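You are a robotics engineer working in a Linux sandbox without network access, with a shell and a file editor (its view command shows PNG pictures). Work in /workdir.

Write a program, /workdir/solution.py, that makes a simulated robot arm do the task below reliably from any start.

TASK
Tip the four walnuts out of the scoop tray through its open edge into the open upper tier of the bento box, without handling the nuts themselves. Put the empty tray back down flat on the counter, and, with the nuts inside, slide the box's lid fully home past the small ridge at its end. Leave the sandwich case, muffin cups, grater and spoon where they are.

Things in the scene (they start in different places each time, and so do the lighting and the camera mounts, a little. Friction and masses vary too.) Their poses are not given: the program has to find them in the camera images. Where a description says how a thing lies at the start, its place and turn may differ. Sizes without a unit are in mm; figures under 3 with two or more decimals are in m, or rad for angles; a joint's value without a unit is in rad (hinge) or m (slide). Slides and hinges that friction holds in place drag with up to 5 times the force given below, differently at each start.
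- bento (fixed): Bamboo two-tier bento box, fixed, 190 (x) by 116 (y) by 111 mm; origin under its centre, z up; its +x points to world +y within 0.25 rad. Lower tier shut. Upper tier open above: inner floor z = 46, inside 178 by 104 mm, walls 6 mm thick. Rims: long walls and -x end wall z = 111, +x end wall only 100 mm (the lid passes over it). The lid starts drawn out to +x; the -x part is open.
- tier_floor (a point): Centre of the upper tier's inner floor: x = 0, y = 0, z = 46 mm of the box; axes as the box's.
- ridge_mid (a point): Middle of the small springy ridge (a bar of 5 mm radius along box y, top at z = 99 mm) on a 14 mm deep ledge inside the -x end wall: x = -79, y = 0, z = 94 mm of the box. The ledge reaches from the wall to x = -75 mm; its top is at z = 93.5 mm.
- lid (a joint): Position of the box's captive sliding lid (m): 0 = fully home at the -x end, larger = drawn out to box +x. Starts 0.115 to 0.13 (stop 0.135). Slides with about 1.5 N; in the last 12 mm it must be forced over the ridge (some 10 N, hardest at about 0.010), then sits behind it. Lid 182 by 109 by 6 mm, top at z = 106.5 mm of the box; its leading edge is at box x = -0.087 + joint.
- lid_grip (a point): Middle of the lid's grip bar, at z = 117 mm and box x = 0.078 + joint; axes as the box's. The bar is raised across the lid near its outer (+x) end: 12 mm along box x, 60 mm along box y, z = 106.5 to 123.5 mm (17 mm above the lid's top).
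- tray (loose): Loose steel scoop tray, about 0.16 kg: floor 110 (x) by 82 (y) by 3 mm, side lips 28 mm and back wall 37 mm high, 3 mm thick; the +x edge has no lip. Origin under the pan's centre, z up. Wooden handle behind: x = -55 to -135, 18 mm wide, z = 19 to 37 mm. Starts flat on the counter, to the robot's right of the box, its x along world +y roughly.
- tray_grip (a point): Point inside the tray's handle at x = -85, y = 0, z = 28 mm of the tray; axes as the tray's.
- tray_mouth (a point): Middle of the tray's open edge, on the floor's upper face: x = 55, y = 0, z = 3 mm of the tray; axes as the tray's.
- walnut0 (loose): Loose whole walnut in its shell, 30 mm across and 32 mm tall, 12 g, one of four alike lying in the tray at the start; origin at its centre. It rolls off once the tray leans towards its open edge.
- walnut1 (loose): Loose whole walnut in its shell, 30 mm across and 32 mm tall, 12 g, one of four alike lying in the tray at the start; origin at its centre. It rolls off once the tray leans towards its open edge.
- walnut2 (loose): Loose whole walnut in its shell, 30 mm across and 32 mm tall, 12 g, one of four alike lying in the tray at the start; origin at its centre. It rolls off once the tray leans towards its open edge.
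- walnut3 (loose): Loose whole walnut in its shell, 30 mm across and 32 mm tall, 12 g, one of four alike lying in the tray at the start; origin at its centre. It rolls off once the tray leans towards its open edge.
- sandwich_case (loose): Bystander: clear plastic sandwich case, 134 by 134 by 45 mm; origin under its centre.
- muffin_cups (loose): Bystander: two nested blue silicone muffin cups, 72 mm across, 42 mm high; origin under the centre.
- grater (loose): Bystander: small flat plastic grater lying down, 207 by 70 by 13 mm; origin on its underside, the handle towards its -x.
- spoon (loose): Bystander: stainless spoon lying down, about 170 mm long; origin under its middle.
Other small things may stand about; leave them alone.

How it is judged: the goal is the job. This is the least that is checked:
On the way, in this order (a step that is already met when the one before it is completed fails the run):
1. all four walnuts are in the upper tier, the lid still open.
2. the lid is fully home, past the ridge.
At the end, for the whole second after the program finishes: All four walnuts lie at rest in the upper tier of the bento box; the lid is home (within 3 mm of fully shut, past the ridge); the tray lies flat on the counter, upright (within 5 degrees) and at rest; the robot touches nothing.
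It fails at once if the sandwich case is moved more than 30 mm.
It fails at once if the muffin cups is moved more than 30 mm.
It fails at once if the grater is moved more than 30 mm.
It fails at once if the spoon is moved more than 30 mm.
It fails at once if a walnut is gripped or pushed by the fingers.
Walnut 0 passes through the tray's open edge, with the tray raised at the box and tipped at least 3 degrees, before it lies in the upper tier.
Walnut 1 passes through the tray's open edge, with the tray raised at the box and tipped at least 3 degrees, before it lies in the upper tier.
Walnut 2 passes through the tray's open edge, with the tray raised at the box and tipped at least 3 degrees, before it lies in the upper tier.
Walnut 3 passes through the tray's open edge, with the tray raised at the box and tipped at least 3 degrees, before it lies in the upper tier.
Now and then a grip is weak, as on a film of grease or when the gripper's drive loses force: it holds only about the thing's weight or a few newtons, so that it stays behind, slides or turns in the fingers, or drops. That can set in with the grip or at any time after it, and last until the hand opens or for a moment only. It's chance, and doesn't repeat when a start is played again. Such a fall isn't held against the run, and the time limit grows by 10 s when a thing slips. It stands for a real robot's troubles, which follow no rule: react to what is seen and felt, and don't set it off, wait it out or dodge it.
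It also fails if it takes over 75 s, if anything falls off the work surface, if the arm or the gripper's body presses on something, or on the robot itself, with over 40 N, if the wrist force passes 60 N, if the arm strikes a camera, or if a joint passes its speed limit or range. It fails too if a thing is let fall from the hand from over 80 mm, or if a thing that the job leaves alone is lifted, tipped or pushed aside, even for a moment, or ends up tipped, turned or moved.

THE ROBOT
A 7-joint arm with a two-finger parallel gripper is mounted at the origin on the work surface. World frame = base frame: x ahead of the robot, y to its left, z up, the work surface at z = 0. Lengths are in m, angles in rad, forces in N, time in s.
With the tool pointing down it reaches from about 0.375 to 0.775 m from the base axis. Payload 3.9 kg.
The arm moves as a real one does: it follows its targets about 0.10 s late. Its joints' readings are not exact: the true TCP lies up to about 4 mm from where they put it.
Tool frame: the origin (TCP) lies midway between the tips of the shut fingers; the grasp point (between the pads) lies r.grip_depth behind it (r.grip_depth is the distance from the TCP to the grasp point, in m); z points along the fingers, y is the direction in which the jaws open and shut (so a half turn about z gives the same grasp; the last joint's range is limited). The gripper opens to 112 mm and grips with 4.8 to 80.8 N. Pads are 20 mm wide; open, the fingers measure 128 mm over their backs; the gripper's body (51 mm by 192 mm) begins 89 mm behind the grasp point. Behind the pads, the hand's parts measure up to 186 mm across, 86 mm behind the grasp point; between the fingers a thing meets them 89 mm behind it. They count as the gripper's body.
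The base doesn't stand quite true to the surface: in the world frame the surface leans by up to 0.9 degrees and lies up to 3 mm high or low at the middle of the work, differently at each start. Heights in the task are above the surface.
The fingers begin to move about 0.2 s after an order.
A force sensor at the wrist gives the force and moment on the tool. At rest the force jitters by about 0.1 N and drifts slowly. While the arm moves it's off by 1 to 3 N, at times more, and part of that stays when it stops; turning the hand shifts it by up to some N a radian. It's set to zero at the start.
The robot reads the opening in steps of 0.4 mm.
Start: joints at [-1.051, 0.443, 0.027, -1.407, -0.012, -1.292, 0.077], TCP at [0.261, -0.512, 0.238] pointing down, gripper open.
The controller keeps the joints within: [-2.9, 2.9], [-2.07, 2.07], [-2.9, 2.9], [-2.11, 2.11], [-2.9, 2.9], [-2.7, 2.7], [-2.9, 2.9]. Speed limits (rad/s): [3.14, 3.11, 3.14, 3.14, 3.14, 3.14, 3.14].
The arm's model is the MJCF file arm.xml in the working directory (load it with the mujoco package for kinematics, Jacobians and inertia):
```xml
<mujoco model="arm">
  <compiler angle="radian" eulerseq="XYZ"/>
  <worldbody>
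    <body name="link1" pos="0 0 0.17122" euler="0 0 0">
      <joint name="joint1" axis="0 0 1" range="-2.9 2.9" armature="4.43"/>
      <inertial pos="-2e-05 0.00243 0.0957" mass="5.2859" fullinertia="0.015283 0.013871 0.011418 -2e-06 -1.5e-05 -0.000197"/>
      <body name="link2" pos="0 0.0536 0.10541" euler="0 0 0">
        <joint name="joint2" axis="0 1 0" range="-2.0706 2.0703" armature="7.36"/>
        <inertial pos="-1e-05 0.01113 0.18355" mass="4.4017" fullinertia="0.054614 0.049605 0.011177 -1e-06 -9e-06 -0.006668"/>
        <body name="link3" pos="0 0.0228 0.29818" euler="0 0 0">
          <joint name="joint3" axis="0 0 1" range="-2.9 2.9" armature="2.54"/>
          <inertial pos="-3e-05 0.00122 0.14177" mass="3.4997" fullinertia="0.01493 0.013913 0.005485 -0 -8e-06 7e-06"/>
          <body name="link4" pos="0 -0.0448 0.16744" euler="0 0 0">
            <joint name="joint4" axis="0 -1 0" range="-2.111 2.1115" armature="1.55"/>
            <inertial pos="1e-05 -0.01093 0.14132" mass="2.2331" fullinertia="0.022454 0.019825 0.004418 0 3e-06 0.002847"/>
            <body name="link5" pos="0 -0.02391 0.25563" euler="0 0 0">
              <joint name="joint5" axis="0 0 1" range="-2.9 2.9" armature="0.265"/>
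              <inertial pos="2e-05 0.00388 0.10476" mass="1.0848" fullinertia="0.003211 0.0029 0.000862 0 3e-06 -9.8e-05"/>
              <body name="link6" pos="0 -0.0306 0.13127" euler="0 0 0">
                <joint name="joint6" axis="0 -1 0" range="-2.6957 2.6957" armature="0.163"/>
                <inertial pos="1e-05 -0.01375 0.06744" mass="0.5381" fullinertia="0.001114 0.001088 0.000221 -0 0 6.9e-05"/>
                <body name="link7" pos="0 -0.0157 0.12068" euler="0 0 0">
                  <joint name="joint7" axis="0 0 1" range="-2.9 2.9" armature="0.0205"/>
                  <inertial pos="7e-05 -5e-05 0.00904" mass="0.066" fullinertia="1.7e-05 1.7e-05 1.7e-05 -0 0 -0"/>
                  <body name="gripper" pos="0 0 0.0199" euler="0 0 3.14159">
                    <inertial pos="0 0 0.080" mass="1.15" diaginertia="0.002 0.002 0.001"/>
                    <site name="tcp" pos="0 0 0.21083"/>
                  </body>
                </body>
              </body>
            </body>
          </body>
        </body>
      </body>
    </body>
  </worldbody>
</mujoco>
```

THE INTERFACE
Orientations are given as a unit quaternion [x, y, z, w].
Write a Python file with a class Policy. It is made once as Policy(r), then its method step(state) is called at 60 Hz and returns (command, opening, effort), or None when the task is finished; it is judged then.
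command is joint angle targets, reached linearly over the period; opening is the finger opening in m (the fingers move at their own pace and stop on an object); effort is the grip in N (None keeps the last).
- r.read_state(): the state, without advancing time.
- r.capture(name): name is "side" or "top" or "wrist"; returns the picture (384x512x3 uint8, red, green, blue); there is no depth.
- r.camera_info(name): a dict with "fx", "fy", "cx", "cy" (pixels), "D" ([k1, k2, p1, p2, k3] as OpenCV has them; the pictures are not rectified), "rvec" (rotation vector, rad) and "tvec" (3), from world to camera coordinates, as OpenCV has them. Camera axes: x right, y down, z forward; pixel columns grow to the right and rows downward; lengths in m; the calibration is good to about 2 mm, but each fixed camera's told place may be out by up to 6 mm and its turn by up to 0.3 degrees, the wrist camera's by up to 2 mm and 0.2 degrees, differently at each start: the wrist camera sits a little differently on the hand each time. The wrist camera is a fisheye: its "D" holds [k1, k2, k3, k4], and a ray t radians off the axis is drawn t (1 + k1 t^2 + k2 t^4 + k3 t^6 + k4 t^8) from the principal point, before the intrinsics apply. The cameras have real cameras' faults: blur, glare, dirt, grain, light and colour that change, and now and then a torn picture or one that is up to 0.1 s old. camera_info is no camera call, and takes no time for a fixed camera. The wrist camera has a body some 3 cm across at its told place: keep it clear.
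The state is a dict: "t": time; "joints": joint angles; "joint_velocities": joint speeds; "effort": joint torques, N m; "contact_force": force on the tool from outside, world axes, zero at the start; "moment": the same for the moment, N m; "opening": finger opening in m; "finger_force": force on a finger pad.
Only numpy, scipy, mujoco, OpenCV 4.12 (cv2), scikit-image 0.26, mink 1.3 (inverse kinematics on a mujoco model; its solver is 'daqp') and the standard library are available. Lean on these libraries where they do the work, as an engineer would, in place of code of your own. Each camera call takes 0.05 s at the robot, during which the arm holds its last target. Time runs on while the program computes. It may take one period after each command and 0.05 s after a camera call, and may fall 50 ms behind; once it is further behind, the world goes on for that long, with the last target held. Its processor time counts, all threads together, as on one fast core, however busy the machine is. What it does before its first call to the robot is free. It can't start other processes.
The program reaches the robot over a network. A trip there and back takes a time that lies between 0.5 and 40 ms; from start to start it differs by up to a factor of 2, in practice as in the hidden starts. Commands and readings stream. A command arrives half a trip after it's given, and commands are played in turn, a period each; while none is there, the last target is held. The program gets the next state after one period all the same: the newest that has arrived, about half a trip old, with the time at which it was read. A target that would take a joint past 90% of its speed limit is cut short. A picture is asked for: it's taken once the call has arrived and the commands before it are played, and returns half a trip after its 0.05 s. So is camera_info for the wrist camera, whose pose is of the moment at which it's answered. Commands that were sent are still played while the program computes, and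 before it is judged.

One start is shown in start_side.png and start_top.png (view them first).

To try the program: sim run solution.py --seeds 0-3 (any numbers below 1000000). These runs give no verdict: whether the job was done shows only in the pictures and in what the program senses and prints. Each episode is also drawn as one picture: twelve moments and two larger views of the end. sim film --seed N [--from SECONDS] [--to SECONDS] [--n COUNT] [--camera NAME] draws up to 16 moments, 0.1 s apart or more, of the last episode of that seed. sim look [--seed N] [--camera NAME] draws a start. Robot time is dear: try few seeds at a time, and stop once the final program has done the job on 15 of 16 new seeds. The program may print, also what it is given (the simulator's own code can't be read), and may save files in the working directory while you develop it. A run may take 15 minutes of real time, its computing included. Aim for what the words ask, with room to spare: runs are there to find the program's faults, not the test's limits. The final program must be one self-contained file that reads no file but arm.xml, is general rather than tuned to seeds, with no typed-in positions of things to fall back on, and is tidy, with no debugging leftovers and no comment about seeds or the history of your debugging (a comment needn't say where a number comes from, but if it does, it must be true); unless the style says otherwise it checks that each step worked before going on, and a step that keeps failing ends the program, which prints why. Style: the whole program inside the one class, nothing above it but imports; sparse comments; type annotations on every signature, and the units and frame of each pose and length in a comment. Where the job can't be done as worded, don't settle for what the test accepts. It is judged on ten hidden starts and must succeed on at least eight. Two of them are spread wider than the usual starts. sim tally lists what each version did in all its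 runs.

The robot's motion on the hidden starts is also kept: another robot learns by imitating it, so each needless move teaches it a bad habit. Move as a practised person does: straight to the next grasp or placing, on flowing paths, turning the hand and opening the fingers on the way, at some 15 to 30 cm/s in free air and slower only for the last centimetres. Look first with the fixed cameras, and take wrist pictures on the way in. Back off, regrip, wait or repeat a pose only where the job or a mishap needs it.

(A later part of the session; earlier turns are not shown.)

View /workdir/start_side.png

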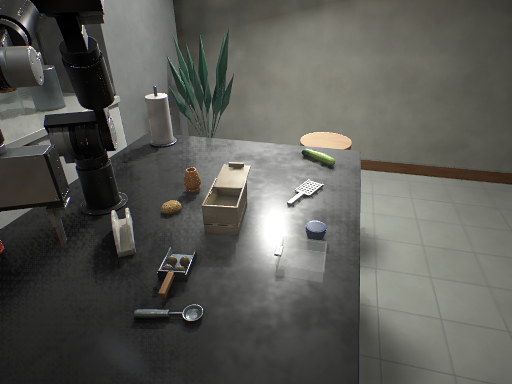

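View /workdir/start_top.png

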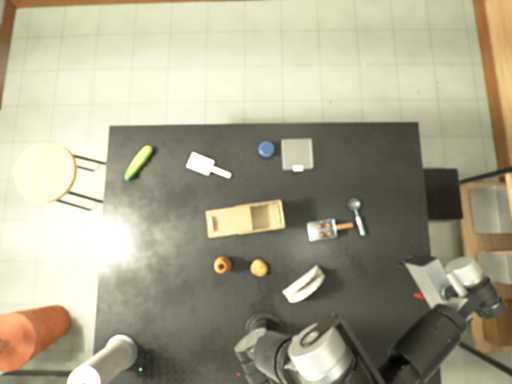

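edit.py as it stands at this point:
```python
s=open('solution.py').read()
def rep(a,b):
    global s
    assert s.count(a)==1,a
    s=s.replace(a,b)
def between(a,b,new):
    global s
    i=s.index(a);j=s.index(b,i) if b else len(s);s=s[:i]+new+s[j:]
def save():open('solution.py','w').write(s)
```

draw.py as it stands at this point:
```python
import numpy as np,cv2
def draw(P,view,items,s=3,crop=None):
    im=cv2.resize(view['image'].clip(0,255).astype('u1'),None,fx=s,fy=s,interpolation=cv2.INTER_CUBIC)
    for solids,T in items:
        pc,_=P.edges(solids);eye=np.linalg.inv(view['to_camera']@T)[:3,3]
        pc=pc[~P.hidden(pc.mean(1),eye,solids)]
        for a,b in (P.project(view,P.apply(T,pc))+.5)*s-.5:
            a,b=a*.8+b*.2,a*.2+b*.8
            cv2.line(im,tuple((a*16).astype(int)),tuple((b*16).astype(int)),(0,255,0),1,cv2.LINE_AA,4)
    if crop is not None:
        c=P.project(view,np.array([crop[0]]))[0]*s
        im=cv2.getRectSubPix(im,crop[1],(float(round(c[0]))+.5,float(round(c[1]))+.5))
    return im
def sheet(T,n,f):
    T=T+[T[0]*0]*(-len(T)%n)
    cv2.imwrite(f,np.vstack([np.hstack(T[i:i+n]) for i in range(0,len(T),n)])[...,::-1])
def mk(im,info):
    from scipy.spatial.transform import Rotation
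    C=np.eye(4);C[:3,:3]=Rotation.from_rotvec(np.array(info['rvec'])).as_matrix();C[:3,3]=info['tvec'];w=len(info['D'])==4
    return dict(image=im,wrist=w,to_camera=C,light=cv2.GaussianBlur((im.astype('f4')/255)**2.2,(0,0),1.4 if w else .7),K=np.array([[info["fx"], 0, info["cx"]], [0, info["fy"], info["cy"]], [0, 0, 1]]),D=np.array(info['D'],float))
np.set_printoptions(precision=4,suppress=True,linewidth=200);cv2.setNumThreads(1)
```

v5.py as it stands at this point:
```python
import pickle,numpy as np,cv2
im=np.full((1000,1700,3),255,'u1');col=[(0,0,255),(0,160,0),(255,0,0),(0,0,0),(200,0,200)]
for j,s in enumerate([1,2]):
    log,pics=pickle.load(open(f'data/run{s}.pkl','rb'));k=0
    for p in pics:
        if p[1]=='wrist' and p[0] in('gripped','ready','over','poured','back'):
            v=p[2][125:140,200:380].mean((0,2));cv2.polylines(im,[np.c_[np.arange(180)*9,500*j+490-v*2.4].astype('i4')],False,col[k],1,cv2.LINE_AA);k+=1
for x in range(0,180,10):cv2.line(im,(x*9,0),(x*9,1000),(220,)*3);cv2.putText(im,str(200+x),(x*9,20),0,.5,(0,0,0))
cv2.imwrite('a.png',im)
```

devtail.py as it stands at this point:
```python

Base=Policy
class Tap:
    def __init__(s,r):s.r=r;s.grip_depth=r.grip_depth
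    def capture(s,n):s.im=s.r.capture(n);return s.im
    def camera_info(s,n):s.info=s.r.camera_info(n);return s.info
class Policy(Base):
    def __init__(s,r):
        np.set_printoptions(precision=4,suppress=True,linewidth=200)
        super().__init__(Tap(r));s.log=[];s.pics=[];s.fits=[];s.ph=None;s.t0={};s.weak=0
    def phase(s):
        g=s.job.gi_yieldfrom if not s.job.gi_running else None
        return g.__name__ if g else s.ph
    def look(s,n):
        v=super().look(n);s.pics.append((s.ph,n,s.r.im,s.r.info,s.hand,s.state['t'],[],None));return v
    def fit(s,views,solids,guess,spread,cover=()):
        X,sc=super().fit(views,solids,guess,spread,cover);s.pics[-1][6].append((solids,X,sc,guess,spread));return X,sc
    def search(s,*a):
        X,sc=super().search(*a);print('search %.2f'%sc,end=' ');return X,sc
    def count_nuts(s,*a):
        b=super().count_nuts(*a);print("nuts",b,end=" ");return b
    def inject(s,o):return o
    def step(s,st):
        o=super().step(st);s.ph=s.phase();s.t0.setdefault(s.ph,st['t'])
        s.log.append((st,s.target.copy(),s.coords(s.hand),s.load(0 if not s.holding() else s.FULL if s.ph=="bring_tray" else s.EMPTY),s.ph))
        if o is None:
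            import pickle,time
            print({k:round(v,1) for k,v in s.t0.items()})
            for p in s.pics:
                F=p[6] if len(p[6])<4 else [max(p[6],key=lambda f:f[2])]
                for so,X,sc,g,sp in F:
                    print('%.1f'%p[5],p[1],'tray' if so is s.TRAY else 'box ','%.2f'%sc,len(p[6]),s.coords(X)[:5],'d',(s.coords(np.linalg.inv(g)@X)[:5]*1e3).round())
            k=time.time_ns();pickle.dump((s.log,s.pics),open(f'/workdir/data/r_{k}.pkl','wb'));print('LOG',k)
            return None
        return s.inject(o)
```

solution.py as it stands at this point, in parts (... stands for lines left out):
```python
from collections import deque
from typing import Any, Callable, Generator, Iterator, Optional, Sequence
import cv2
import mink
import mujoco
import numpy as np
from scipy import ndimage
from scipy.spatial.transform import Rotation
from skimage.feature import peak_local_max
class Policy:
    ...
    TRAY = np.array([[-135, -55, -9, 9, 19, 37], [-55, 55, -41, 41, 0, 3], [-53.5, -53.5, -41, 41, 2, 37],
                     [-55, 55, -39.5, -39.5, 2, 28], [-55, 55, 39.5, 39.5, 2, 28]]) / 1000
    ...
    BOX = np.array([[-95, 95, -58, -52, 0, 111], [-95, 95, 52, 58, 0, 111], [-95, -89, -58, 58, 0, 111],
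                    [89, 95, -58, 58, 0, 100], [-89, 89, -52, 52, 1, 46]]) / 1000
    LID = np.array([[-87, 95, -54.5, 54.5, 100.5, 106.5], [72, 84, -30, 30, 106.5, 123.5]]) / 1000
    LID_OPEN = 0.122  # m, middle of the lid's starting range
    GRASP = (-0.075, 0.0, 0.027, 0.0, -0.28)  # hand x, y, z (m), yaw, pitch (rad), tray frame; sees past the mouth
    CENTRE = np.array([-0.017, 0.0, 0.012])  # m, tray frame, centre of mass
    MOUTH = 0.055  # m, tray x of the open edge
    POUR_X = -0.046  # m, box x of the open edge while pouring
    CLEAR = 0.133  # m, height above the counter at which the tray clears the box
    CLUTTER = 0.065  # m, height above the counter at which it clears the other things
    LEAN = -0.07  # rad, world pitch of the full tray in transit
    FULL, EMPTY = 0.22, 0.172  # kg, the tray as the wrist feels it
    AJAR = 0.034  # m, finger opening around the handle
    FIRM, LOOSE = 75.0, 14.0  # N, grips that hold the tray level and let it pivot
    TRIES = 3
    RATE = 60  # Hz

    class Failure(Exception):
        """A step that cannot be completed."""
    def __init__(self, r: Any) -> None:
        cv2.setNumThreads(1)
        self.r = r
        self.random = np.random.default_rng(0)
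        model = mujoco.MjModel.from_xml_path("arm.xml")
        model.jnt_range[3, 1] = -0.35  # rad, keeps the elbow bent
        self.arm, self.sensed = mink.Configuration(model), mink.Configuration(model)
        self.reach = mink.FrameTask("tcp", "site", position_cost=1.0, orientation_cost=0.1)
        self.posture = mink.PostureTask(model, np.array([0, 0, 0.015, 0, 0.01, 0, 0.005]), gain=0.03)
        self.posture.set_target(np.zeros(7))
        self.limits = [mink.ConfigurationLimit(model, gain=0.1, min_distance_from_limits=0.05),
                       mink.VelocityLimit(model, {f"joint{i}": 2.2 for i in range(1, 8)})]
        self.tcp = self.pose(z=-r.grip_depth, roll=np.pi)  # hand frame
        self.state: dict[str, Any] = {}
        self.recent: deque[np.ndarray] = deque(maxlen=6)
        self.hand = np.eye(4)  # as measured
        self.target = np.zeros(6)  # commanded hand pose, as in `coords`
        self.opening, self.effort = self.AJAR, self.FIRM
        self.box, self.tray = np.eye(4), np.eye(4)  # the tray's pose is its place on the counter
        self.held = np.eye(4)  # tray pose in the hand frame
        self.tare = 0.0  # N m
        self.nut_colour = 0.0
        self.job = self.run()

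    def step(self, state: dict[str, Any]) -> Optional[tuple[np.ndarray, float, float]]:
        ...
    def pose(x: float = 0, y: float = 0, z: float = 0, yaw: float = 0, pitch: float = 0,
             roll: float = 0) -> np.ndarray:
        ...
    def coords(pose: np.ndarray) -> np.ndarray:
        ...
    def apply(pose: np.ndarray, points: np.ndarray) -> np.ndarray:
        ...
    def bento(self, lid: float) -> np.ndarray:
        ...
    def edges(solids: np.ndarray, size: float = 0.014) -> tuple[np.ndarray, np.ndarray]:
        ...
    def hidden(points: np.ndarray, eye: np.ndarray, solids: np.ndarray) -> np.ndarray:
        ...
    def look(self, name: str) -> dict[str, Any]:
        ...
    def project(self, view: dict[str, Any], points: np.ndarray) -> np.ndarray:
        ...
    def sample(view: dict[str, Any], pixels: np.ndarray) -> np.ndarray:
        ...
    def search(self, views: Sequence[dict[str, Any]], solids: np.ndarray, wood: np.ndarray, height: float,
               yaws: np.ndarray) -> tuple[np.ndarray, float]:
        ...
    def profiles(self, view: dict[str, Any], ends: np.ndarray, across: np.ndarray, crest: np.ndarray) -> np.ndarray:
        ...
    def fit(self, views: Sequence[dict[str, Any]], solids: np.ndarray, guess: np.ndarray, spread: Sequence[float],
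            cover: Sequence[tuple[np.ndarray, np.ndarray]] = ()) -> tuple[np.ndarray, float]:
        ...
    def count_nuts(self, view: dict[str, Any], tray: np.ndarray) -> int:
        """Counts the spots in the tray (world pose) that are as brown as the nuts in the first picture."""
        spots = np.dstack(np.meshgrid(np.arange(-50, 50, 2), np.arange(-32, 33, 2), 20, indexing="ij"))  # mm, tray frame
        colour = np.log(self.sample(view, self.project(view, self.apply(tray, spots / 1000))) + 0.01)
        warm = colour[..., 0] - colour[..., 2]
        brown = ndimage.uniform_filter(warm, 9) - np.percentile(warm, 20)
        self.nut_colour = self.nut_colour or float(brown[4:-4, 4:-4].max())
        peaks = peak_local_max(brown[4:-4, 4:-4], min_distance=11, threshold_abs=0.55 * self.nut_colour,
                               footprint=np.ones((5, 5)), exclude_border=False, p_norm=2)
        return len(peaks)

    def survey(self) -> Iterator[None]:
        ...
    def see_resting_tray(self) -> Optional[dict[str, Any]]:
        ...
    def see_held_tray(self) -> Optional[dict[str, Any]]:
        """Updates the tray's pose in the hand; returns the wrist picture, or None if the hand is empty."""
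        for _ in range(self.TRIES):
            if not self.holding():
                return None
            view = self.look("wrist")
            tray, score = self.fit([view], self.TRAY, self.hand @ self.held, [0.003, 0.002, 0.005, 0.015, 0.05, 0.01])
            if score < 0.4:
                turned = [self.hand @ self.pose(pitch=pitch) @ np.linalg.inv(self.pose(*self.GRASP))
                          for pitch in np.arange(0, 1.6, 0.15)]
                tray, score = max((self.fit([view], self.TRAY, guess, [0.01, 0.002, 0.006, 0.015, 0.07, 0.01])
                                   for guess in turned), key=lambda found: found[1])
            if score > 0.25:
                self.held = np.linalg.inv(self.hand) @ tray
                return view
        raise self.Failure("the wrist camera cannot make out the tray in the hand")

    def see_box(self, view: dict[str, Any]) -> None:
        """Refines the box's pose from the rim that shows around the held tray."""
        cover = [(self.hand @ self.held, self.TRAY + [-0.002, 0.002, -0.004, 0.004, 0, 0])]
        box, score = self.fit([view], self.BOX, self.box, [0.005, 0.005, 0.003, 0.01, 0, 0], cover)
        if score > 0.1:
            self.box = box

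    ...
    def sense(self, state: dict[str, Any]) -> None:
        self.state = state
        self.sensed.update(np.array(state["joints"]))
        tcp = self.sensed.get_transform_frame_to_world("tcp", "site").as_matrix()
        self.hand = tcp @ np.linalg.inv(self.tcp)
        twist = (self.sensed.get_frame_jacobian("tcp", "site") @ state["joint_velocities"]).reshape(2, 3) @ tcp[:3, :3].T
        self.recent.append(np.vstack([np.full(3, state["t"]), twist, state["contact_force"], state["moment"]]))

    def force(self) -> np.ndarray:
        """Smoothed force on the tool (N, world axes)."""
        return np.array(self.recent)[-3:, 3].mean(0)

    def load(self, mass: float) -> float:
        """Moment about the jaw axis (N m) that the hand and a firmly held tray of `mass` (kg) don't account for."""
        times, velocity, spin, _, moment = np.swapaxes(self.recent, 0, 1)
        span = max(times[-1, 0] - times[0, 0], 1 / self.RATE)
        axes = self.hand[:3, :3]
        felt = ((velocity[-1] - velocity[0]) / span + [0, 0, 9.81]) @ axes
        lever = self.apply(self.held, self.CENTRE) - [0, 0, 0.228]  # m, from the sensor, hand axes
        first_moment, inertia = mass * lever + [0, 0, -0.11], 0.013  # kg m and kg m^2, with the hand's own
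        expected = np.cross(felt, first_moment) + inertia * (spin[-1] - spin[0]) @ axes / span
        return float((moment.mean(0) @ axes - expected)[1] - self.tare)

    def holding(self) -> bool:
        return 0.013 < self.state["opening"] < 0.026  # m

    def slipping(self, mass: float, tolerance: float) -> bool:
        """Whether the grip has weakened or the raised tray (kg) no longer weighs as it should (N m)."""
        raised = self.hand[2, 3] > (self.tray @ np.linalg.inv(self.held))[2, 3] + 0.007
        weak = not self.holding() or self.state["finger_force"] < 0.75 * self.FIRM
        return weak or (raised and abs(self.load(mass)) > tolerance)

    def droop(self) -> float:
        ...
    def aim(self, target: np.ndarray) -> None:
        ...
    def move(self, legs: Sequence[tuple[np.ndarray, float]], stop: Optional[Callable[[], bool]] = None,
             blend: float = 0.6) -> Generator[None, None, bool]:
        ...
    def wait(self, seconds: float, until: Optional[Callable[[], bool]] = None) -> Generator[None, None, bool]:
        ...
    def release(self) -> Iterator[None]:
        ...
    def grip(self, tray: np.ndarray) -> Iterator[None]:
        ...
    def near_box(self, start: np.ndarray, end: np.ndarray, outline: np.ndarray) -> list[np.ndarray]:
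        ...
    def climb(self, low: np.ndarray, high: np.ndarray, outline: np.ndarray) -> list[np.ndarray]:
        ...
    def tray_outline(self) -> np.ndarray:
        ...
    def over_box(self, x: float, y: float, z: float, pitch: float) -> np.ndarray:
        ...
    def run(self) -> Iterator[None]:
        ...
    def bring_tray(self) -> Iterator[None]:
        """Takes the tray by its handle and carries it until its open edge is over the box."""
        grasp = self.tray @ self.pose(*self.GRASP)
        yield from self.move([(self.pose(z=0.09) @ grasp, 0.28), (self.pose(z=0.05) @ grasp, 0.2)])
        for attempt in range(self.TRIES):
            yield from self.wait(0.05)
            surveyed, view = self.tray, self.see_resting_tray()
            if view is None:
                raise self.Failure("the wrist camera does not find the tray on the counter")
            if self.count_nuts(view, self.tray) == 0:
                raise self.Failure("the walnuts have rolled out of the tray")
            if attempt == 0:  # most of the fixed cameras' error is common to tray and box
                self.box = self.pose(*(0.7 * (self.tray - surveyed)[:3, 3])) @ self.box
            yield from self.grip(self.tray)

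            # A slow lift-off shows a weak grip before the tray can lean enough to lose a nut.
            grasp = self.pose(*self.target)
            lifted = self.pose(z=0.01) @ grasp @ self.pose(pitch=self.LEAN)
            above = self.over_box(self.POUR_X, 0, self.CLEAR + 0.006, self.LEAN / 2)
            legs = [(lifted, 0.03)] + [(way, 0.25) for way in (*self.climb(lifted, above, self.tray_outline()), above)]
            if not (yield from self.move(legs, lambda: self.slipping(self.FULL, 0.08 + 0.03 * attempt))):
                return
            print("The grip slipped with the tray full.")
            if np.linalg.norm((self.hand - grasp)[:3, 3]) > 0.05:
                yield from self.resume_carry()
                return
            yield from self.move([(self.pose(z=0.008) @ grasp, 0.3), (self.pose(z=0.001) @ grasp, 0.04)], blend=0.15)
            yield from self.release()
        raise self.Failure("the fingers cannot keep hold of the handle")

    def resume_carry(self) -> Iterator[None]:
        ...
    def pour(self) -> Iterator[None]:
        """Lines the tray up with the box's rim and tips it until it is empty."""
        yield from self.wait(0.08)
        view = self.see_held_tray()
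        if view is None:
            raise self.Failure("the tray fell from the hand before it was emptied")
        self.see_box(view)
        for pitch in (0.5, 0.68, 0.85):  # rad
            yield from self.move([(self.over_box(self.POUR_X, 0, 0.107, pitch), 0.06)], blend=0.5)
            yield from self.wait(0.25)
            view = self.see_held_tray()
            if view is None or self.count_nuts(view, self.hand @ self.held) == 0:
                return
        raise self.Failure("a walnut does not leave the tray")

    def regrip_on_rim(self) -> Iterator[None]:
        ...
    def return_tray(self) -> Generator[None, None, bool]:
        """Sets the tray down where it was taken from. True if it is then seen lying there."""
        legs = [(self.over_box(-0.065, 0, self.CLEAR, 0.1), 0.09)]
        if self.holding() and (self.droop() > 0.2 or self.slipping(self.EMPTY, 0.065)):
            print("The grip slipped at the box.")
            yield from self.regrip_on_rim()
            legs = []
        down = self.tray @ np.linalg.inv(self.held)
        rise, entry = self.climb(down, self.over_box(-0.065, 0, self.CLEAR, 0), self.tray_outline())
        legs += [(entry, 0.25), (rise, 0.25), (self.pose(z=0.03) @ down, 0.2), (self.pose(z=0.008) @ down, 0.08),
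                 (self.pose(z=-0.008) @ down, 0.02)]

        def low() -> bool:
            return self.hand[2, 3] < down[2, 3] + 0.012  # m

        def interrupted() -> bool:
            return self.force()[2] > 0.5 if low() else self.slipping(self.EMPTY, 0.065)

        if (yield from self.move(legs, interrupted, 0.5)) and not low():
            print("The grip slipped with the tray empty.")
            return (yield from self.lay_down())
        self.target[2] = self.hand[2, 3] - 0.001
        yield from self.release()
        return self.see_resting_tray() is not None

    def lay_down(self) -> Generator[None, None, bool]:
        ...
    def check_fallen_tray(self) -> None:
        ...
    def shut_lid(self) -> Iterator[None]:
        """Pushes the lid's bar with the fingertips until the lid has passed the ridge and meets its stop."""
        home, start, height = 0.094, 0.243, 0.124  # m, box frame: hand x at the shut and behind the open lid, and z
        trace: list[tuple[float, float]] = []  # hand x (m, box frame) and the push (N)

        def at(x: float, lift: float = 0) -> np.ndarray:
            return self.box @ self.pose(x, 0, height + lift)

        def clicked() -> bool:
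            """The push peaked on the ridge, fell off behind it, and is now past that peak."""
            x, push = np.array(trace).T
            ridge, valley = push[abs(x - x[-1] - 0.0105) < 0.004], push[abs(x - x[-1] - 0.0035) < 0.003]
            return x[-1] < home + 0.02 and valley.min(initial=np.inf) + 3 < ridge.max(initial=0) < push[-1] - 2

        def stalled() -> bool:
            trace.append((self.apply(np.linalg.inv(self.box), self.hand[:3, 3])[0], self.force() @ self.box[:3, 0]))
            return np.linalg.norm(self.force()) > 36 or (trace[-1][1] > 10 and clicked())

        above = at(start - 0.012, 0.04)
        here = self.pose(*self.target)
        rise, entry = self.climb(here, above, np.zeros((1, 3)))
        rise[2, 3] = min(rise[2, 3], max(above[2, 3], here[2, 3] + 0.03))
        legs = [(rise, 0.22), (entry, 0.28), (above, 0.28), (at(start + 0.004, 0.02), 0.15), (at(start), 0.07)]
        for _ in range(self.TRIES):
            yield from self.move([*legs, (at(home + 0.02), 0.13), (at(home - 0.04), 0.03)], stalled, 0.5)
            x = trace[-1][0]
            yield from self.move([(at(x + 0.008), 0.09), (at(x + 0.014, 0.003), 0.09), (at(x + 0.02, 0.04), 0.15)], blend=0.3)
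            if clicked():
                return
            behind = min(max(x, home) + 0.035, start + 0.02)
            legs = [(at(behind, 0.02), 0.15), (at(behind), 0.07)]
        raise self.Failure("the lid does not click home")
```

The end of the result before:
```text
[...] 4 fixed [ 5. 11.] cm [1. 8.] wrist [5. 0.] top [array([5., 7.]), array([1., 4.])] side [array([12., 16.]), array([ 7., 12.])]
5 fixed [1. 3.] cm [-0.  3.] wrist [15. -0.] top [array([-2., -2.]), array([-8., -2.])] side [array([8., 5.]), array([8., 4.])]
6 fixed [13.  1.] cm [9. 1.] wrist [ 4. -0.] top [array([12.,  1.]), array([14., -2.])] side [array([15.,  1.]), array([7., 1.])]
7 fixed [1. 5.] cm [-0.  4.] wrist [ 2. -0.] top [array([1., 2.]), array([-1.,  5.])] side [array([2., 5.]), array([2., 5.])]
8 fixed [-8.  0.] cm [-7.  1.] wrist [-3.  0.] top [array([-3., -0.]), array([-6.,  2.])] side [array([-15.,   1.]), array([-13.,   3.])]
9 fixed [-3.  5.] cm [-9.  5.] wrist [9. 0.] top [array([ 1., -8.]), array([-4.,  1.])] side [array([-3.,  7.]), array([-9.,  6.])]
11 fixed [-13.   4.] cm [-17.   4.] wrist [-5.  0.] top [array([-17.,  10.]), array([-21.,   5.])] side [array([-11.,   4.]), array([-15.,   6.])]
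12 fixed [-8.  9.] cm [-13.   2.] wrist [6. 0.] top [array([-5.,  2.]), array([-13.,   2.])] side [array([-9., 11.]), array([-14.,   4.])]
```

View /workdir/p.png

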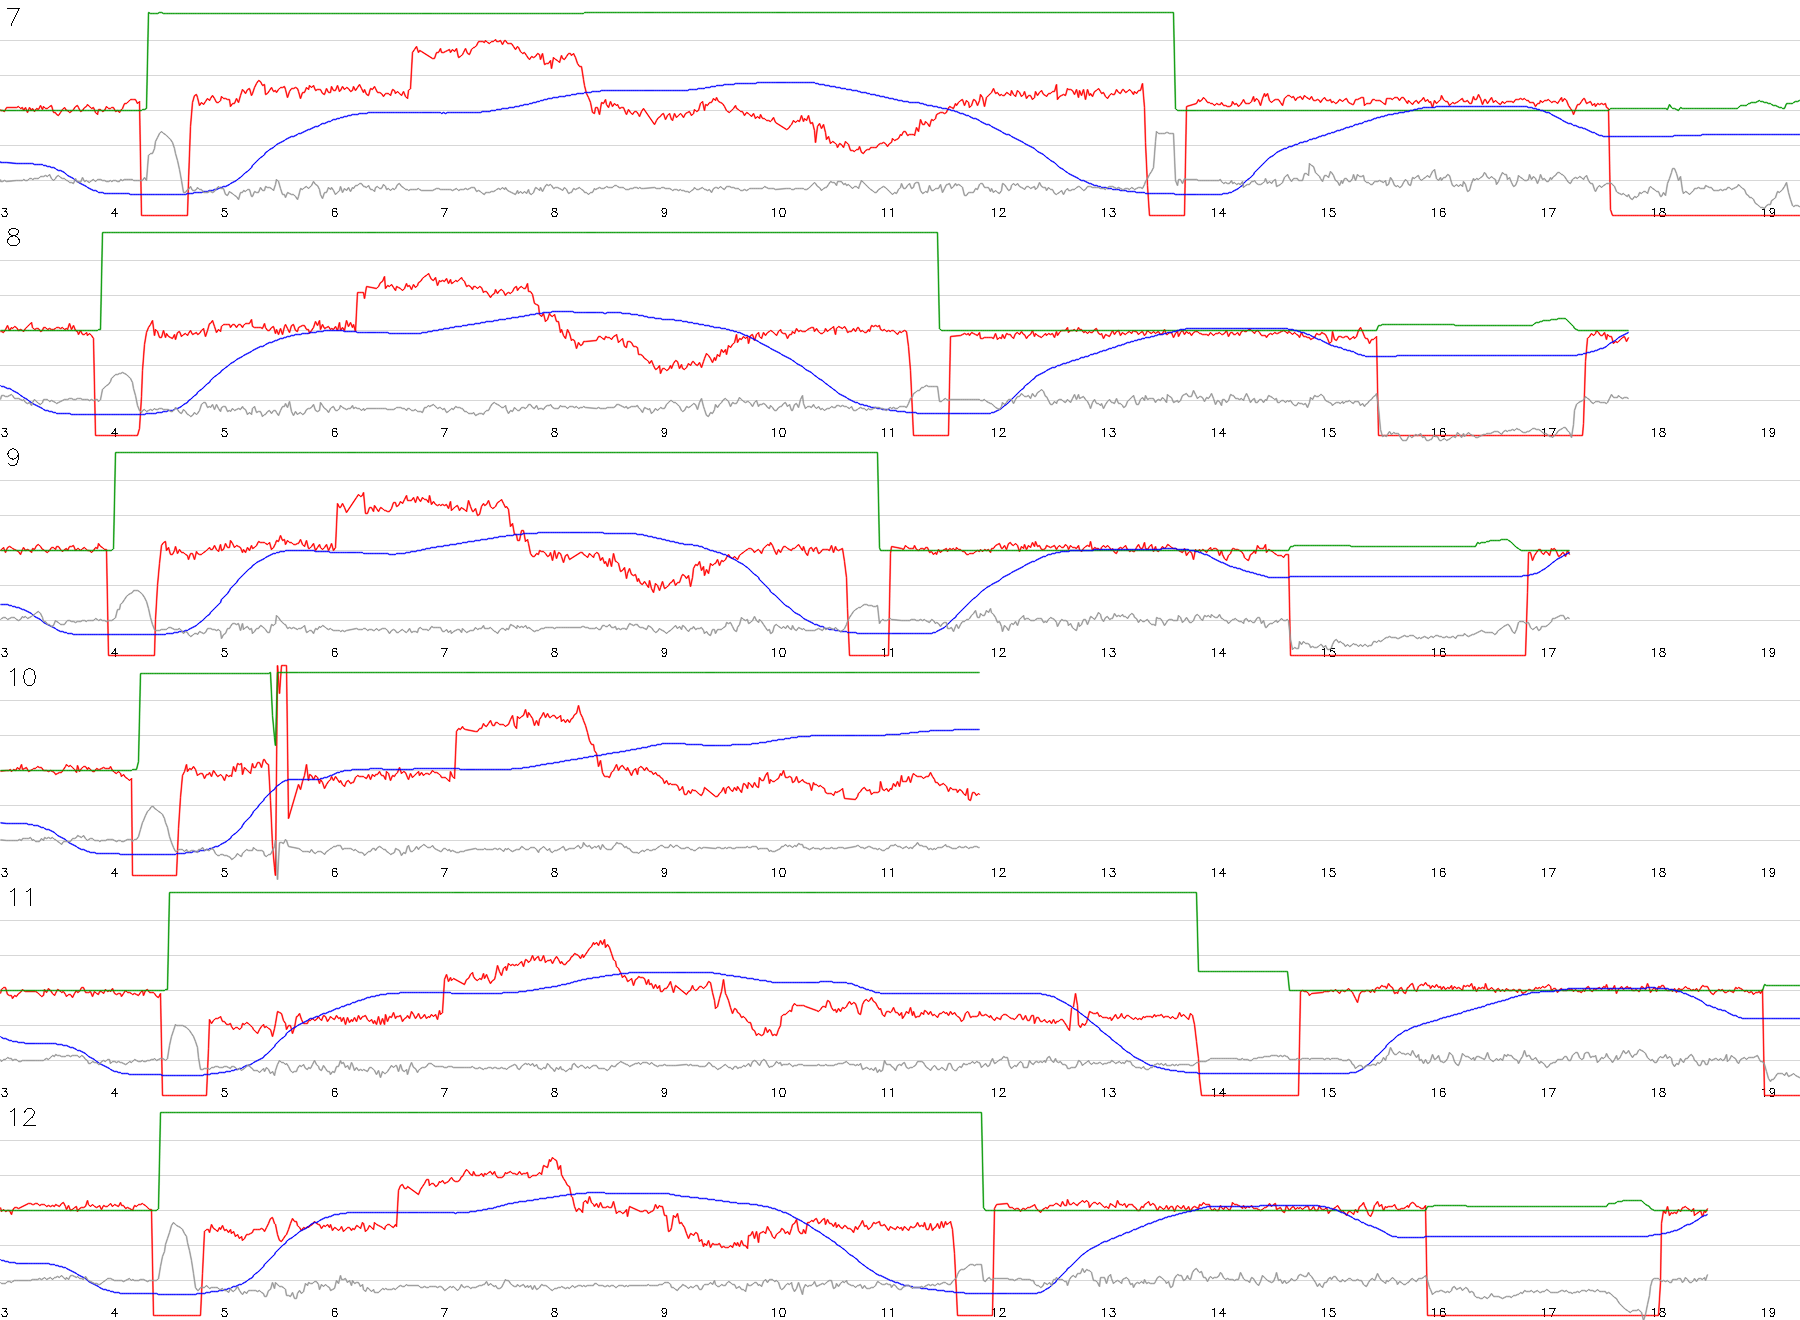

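```bash
cd /workdir; cat > lid.py <<'E'
import pickle,sys,numpy as np,cv2
S=sys.argv[1:];h=200;im=np.full((h*((len(S)+2)//3),1800,3),255,'u1')
for i,s in enumerate(S):
    log,pics=pickle.load(open(f'data/run{s}.pkl','rb'));L=[l for l in log if l[4]=='shut_lid']
    if not L:continue
    bw=[f[1] for p in pics for f in p[6] if f[0][0,5]>.1 and p[0]!='shut_lid'][-1]
    X=np.array([(l[2][:3]-bw[:3,3])@bw[:3,:3] for l in L]);F=np.array([l[0]['contact_force']@bw[:3,:3] for l in L]);k=(X[:,2]<.135)&(X[:,0]<.135)&(X[:,0]>.06)
    ox,oy=i%3*600,i//3*h+150
    for u in range(0,40,10):cv2.line(im,(ox,oy-u*4),(ox+580,oy-u*4),(215,)*3)
    for u in range(80,135,10):cv2.putText(im,str(u),(ox+(u-75)*9,oy+40),0,.4,(0,0,0));cv2.line(im,(ox+(u-75)*9,oy-140),(ox+(u-75)*9,oy+30),(215,)*3)
    cv2.putText(im,s,(ox+520,oy-120),0,.8,(0,0,0))
    for j,c in[(0,(0,0,255)),(2,(255,0,0))]:cv2.polylines(im,[np.c_[ox+(X[k,0]*1e3-75)*9,oy-F[k,j]*4].astype('i4')],False,c,1,cv2.LINE_AA)
cv2.imwrite('q.png',im)
E
python lid.py 3 4 5 6 7 8 9 11 12
```

View /workdir/q.png

View /workdir/pics/film_28_9.png

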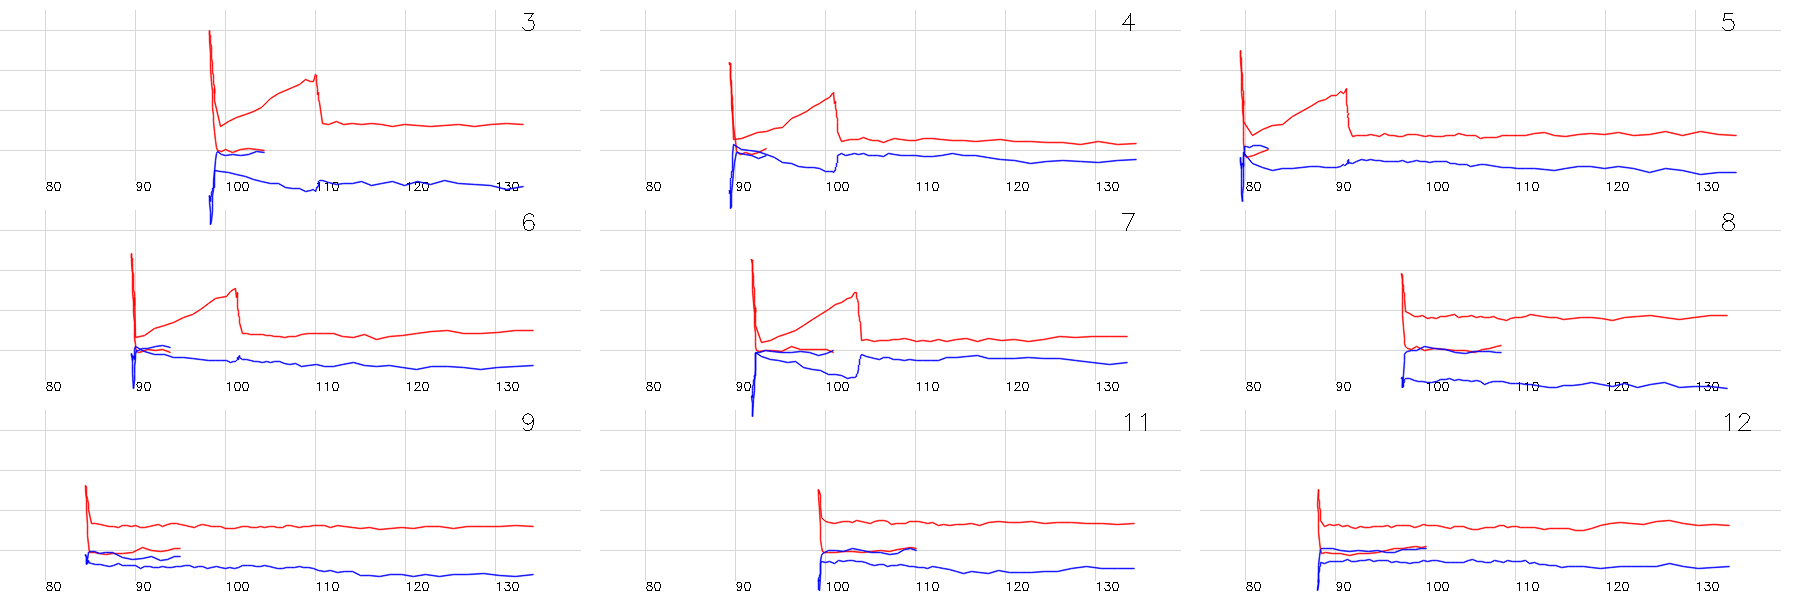

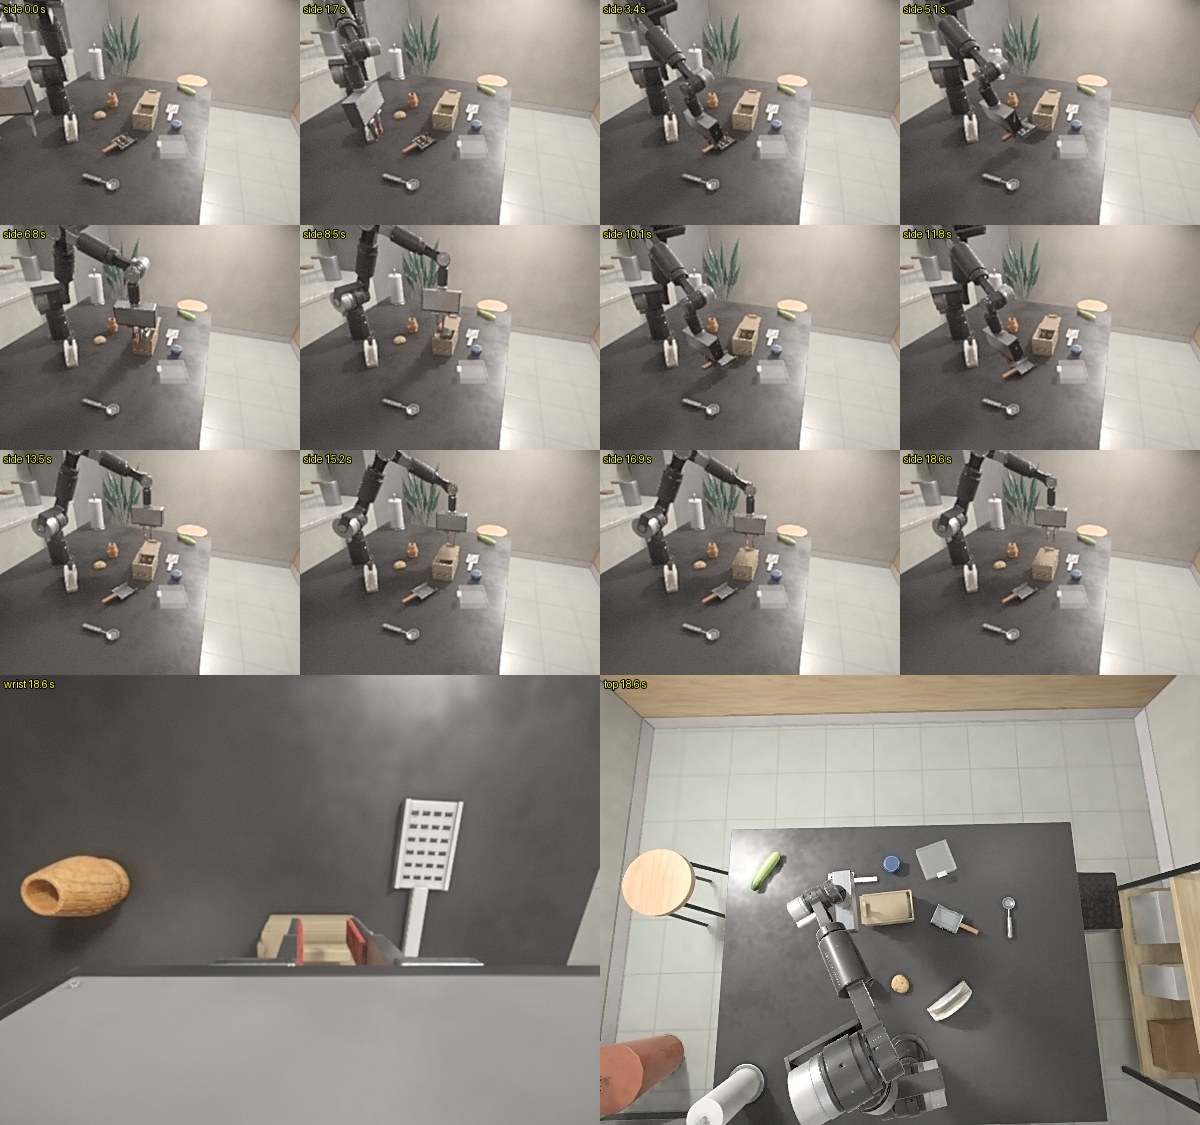

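```bash
cd /workdir; python - <<'E'
from edit import *
rep("home, start, height = 0.094, 0.243, 0.124","home, start, height = 0.092, 0.243, 0.124")
between("        def clicked()","        above = at(start","""        def clicked() -> bool:
            \"\"\"The push peaked on the ridge, fell off behind it, and is now well past that peak.\"\"\"
            if not trace or trace[-1][0] > home + 0.02 or trace[-1][1] < 22:
                return False
            x, push = np.array(trace).T
            ridge, valley = push[abs(x - x[-1] - 0.0105) < 0.004], push[abs(x - x[-1] - 0.0035) < 0.003]
            return valley.min(initial=np.inf) + 5 < ridge.max(initial=0) < push[-1] - 3

        def stalled() -> bool:
            x, _, z = self.apply(np.linalg.inv(self.box), self.hand[:3, 3])
            if x > 0 and z < height + 0.008:
                trace.append((x, self.force() @ self.box[:3, 0]))
            return np.linalg.norm(self.force()) > 36 or clicked()

""")
rep("""            yield from self.move([*legs, (at(home + 0.02), 0.13), (at(home - 0.04), 0.03)], stalled, 0.5)
            x = trace[-1][0]
""","""            trace.clear()
            yield from self.move([*legs, (at(home + 0.02), 0.13), (at(home - 0.04), 0.03)], stalled, 0.5)
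            x = self.apply(np.linalg.inv(self.box), self.hand[:3, 3])[0]
""")
# load: average in hand axes
between("        twist = (self","    def force","""        speeds = (self.sensed.get_frame_jacobian("tcp", "site") @ state["joint_velocities"]).reshape(2, 3)
        self.recent.append({**state, "axes": self.hand[:3, :3], "twist": speeds @ tcp[:3, :3].T})

""")
rep("deque[np.ndarray]","deque[dict[str, Any]]")
rep("return np.array(self.recent)[-3:, 3].mean(0)",'return np.mean([state["contact_force"] for state in self.recent][-3:], axis=0)')
between("    def load(","    def holding",'''    def load(self, mass: float) -> float:
        """Moment about the jaw axis (N m) that the hand and a firmly held tray of `mass` (kg) don't account for."""
        first, last = self.recent[0], self.recent[-1]
        axes, moment = (np.mean([state[key] for state in self.recent], axis=0) for key in ("axes", "moment"))
        linear, angular = (last["twist"] - first["twist"]) / max(last["t"] - first["t"], 1 / self.RATE)
        lever = self.apply(self.held, self.CENTRE) - [0, 0, 0.228]  # m, from the sensor, hand axes
        first_moment, inertia = mass * lever + [0, 0, -0.11], 0.013  # kg m and kg m^2, with the hand's own
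        expected = np.cross((linear + [0, 0, 9.81]) @ axes, first_moment) + inertia * angular @ axes
        return float((moment @ axes - expected)[1] - self.tare)

''')
rep("    FULL, EMPTY = 0.22, 0.172  # kg, the tray as the wrist feels it\n","    NUTS = 0.048  # kg, all four\n")
rep("        self.tare = 0.0  # N m\n","        self.mass, self.tare = 0.165 + self.NUTS, 0.0  # kg of tray and contents, N m of sensor offset\n")
rep("def slipping(self, mass: float, tolerance: float)","def slipping(self, tolerance: float = 0.06)")
rep("the raised tray (kg) no longer weighs as it should (N m).","the raised tray's moment is off by more than `tolerance` (N m).")
rep("abs(self.load(mass))","abs(self.load(self.mass))")
rep("self.slipping(self.FULL, 0.08 + 0.03 * attempt)","self.slipping(0.085 + 0.03 * attempt)")
import edit;edit.s=edit.s.replace("self.slipping(self.EMPTY, 0.065)","self.slipping()")
rep("        self.see_box(view)\n","""        self.see_box(view)
        if not self.slipping(0.085):  # weigh the tray
            self.mass *= self.load(0) / (self.load(0) - self.load(self.mass))
        self.mass -= self.NUTS
""")
rep("[0.005, 0.005, 0.003, 0.01, 0, 0], cover","[0, 0.005, 0.003, 0.01, 0, 0], cover")
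rep("Refines the box's pose from","Refines the box's sideways place and height from")
rep("(0.7 * (self.tray","(0.6 * (self.tray")
rep("most of the fixed","much of the fixed")
between("            tray, score = self.fit([view], self.TRAY, self.hand @ self.held, [0.003","        raise self.Failure(\"the wrist camera cannot",'''            hand, score = self.fit([view], solids, self.hand @ self.held @ pivot, [0.003, 0.002, 0.004, 0.015, 0.04, 0.01])
            shift = self.coords(np.linalg.inv(self.hand @ self.held @ pivot) @ hand)
            if score < 0.52 or np.linalg.norm(shift[:3]) > 0.006 or abs(shift[4]) > 0.05:
                turned = [self.fit([view], solids, self.hand @ self.pose(pitch=pitch), [0.009, 0.002, 0.005, 0.015, 0.05, 0.01])
                          for pitch in np.arange(0, 1.7, 0.12) - self.GRASP[4] if score < 0.42 or abs(pitch - level) < 0.3]
                hand, score = max([(hand, score), *turned], key=lambda found: found[1])
            if score > 0.25:
                self.held = np.linalg.inv(self.hand) @ hand @ np.linalg.inv(pivot)
                return view
''')
rep('''or None if the hand is empty."""
''','''or None if the hand is empty."""
        pivot, level = self.pose(*self.GRASP[:3]), self.droop() - self.GRASP[4]
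        solids = self.TRAY - np.repeat(self.GRASP[:3], 2)  # about the pivot between the pads
''')
rep("""        colour = np.log(self.sample(view, self.project(view, self.apply(tray, spots / 1000))) + 0.01)
        warm = colour[..., 0] - colour[..., 2]
        brown = ndimage.uniform_filter(warm, 9) - np.percentile(warm, 20)
""","""        colour = np.log(self.sample(view, self.project(view, self.apply(tray, spots / 1000))) + 0.01)
        warm = colour[..., 0] - colour[..., 2]
        glare = colour[..., 2] > np.log(view["light"][..., 2].max()) - 0.15
        brown = ndimage.uniform_filter(np.where(glare, 0, warm - np.percentile(warm, 20)), 9)
""")
rep("np.arange(-50, 50, 2), np.arange(-32, 33, 2), 20","np.arange(-50, 42, 2), np.arange(-32, 33, 2), 18")
save()
E
sed -i 's/0 if not s.holding() else s.FULL if s.ph=="bring_tray" else s.EMPTY/s.mass*s.holding()/; s/if so is s.TRAY/if so[0,5]<.1/' devtail.py
cat > v6.py <<'E'
import pickle,sys,numpy as np,types
from draw import *
import solution
from solution import Policy
inv=np.linalg.inv;T=[];plm=solution.peak_local_max
def spy(b,**k):print('[%.2f]'%(b.max()/k['threshold_abs']*.55),end='');return plm(b,**k)
solution.peak_local_max=spy
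for s in sys.argv[1:]:
    P=Policy(types.SimpleNamespace(grip_depth=.0115));P.holding=lambda:True
    log,pics=pickle.load(open(f'data/run{s}.pkl','rb'))
    b0,t0=pics[1][6][0][1],pics[1][6][1][1];t1=pics[2][6][0][1];P.box=P.pose(*(.6*(t1-t0)[:3,3]))@b0;P.held=inv(P.pose(*P.GRASP))
    print(s,P.count_nuts(mk(*pics[2][2:4]),t1))
    for p in pics[3:-1]:
        v=mk(*p[2:4]);P.look=lambda n:v;P.hand=p[4];P.see_held_tray();print('  ',P.count_nuts(v,P.hand@P.held),P.coords(P.held@P.pose(*P.GRASP)))
        if len(p[6])==2:
            b=P.box;P.see_box(v);print('   box',P.coords(inv(b)@P.box));T.append(draw(P,v,[(P.BOX,P.box)],4)[:600,750:1450])
sheet(T,3,'a.png')
E
python v6.py 7 8 9 10 11 12
```

View /workdir/a.png

```text
[1.00]7 4
[1.02]   4 [-0.0001  0.0008 -0.0039 -0.0146 -0.0102 -0.0017]
   box [-0.     -0.004   0.0022 -0.0006  0.      0.    ]
[0.02]   0 [-0.0008  0.0017 -0.0012 -0.0117  0.0005  0.0005]
[0.00]   0 [-0.0011  0.0019 -0.0019 -0.0141  0.0004  0.0003]
[1.00]8 4
[1.00]   4 [ 0.0016  0.0016 -0.0006 -0.0166 -0.0102 -0.0015]
   box [-0.     -0.0022 -0.0016  0.0021 -0.     -0.    ]
[0.02]   0 [ 0.0018  0.0027 -0.0014 -0.0127  0.001  -0.0018]
[1.00]9 4
[0.94]   4 [ 0.0033 -0.001  -0.0015 -0.0026 -0.0137 -0.001 ]
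   box [ 0.     -0.0085 -0.0023  0.0152  0.      0.    ]
[0.05]   0 [ 0.0018  0.0001 -0.0017 -0.003  -0.0045 -0.0026]
[1.00]10 4
[0.84]   4 [ 0.0004  0.0033 -0.0121  0.0019  0.0352  0.006 ]
[0.87]   4 [-0.0006  0.0017 -0.0121 -0.004  -0.0116  0.0002]
   box [-0.     -0.004  -0.0025  0.0026  0.     -0.    ]
[0.33]   0 [-0.0026  0.0018 -0.015  -0.0003  0.0016  0.001 ]
[0.39]   0 [-0.003   0.0014 -0.0147 -0.0028 -0.0023  0.0005]
[1.00]11 4
[1.05]   4 [-0.0007 -0.0006 -0.0034 -0.006  -0.004  -0.0012]
   box [ 0.     -0.0032 -0.0009 -0.0026 -0.     -0.    ]
[0.04]   0 [-0.0021 -0.0006 -0.0038 -0.0064 -0.0081 -0.0017]
[0.07]   0 [-0.0015  0.0005 -0.0018 -0.0097 -0.0111 -0.007 ]
[1.00]12 4
[0.97]   4 [ 0.0014 -0.0001  0.0011 -0.009  -0.0032 -0.0036]
   box [-0.     -0.0082  0.0002  0.0202  0.     -0.    ]
[0.08]   0 [ 0.0004  0.0004 -0.0024 -0.0104 -0.0037 -0.0045]
```

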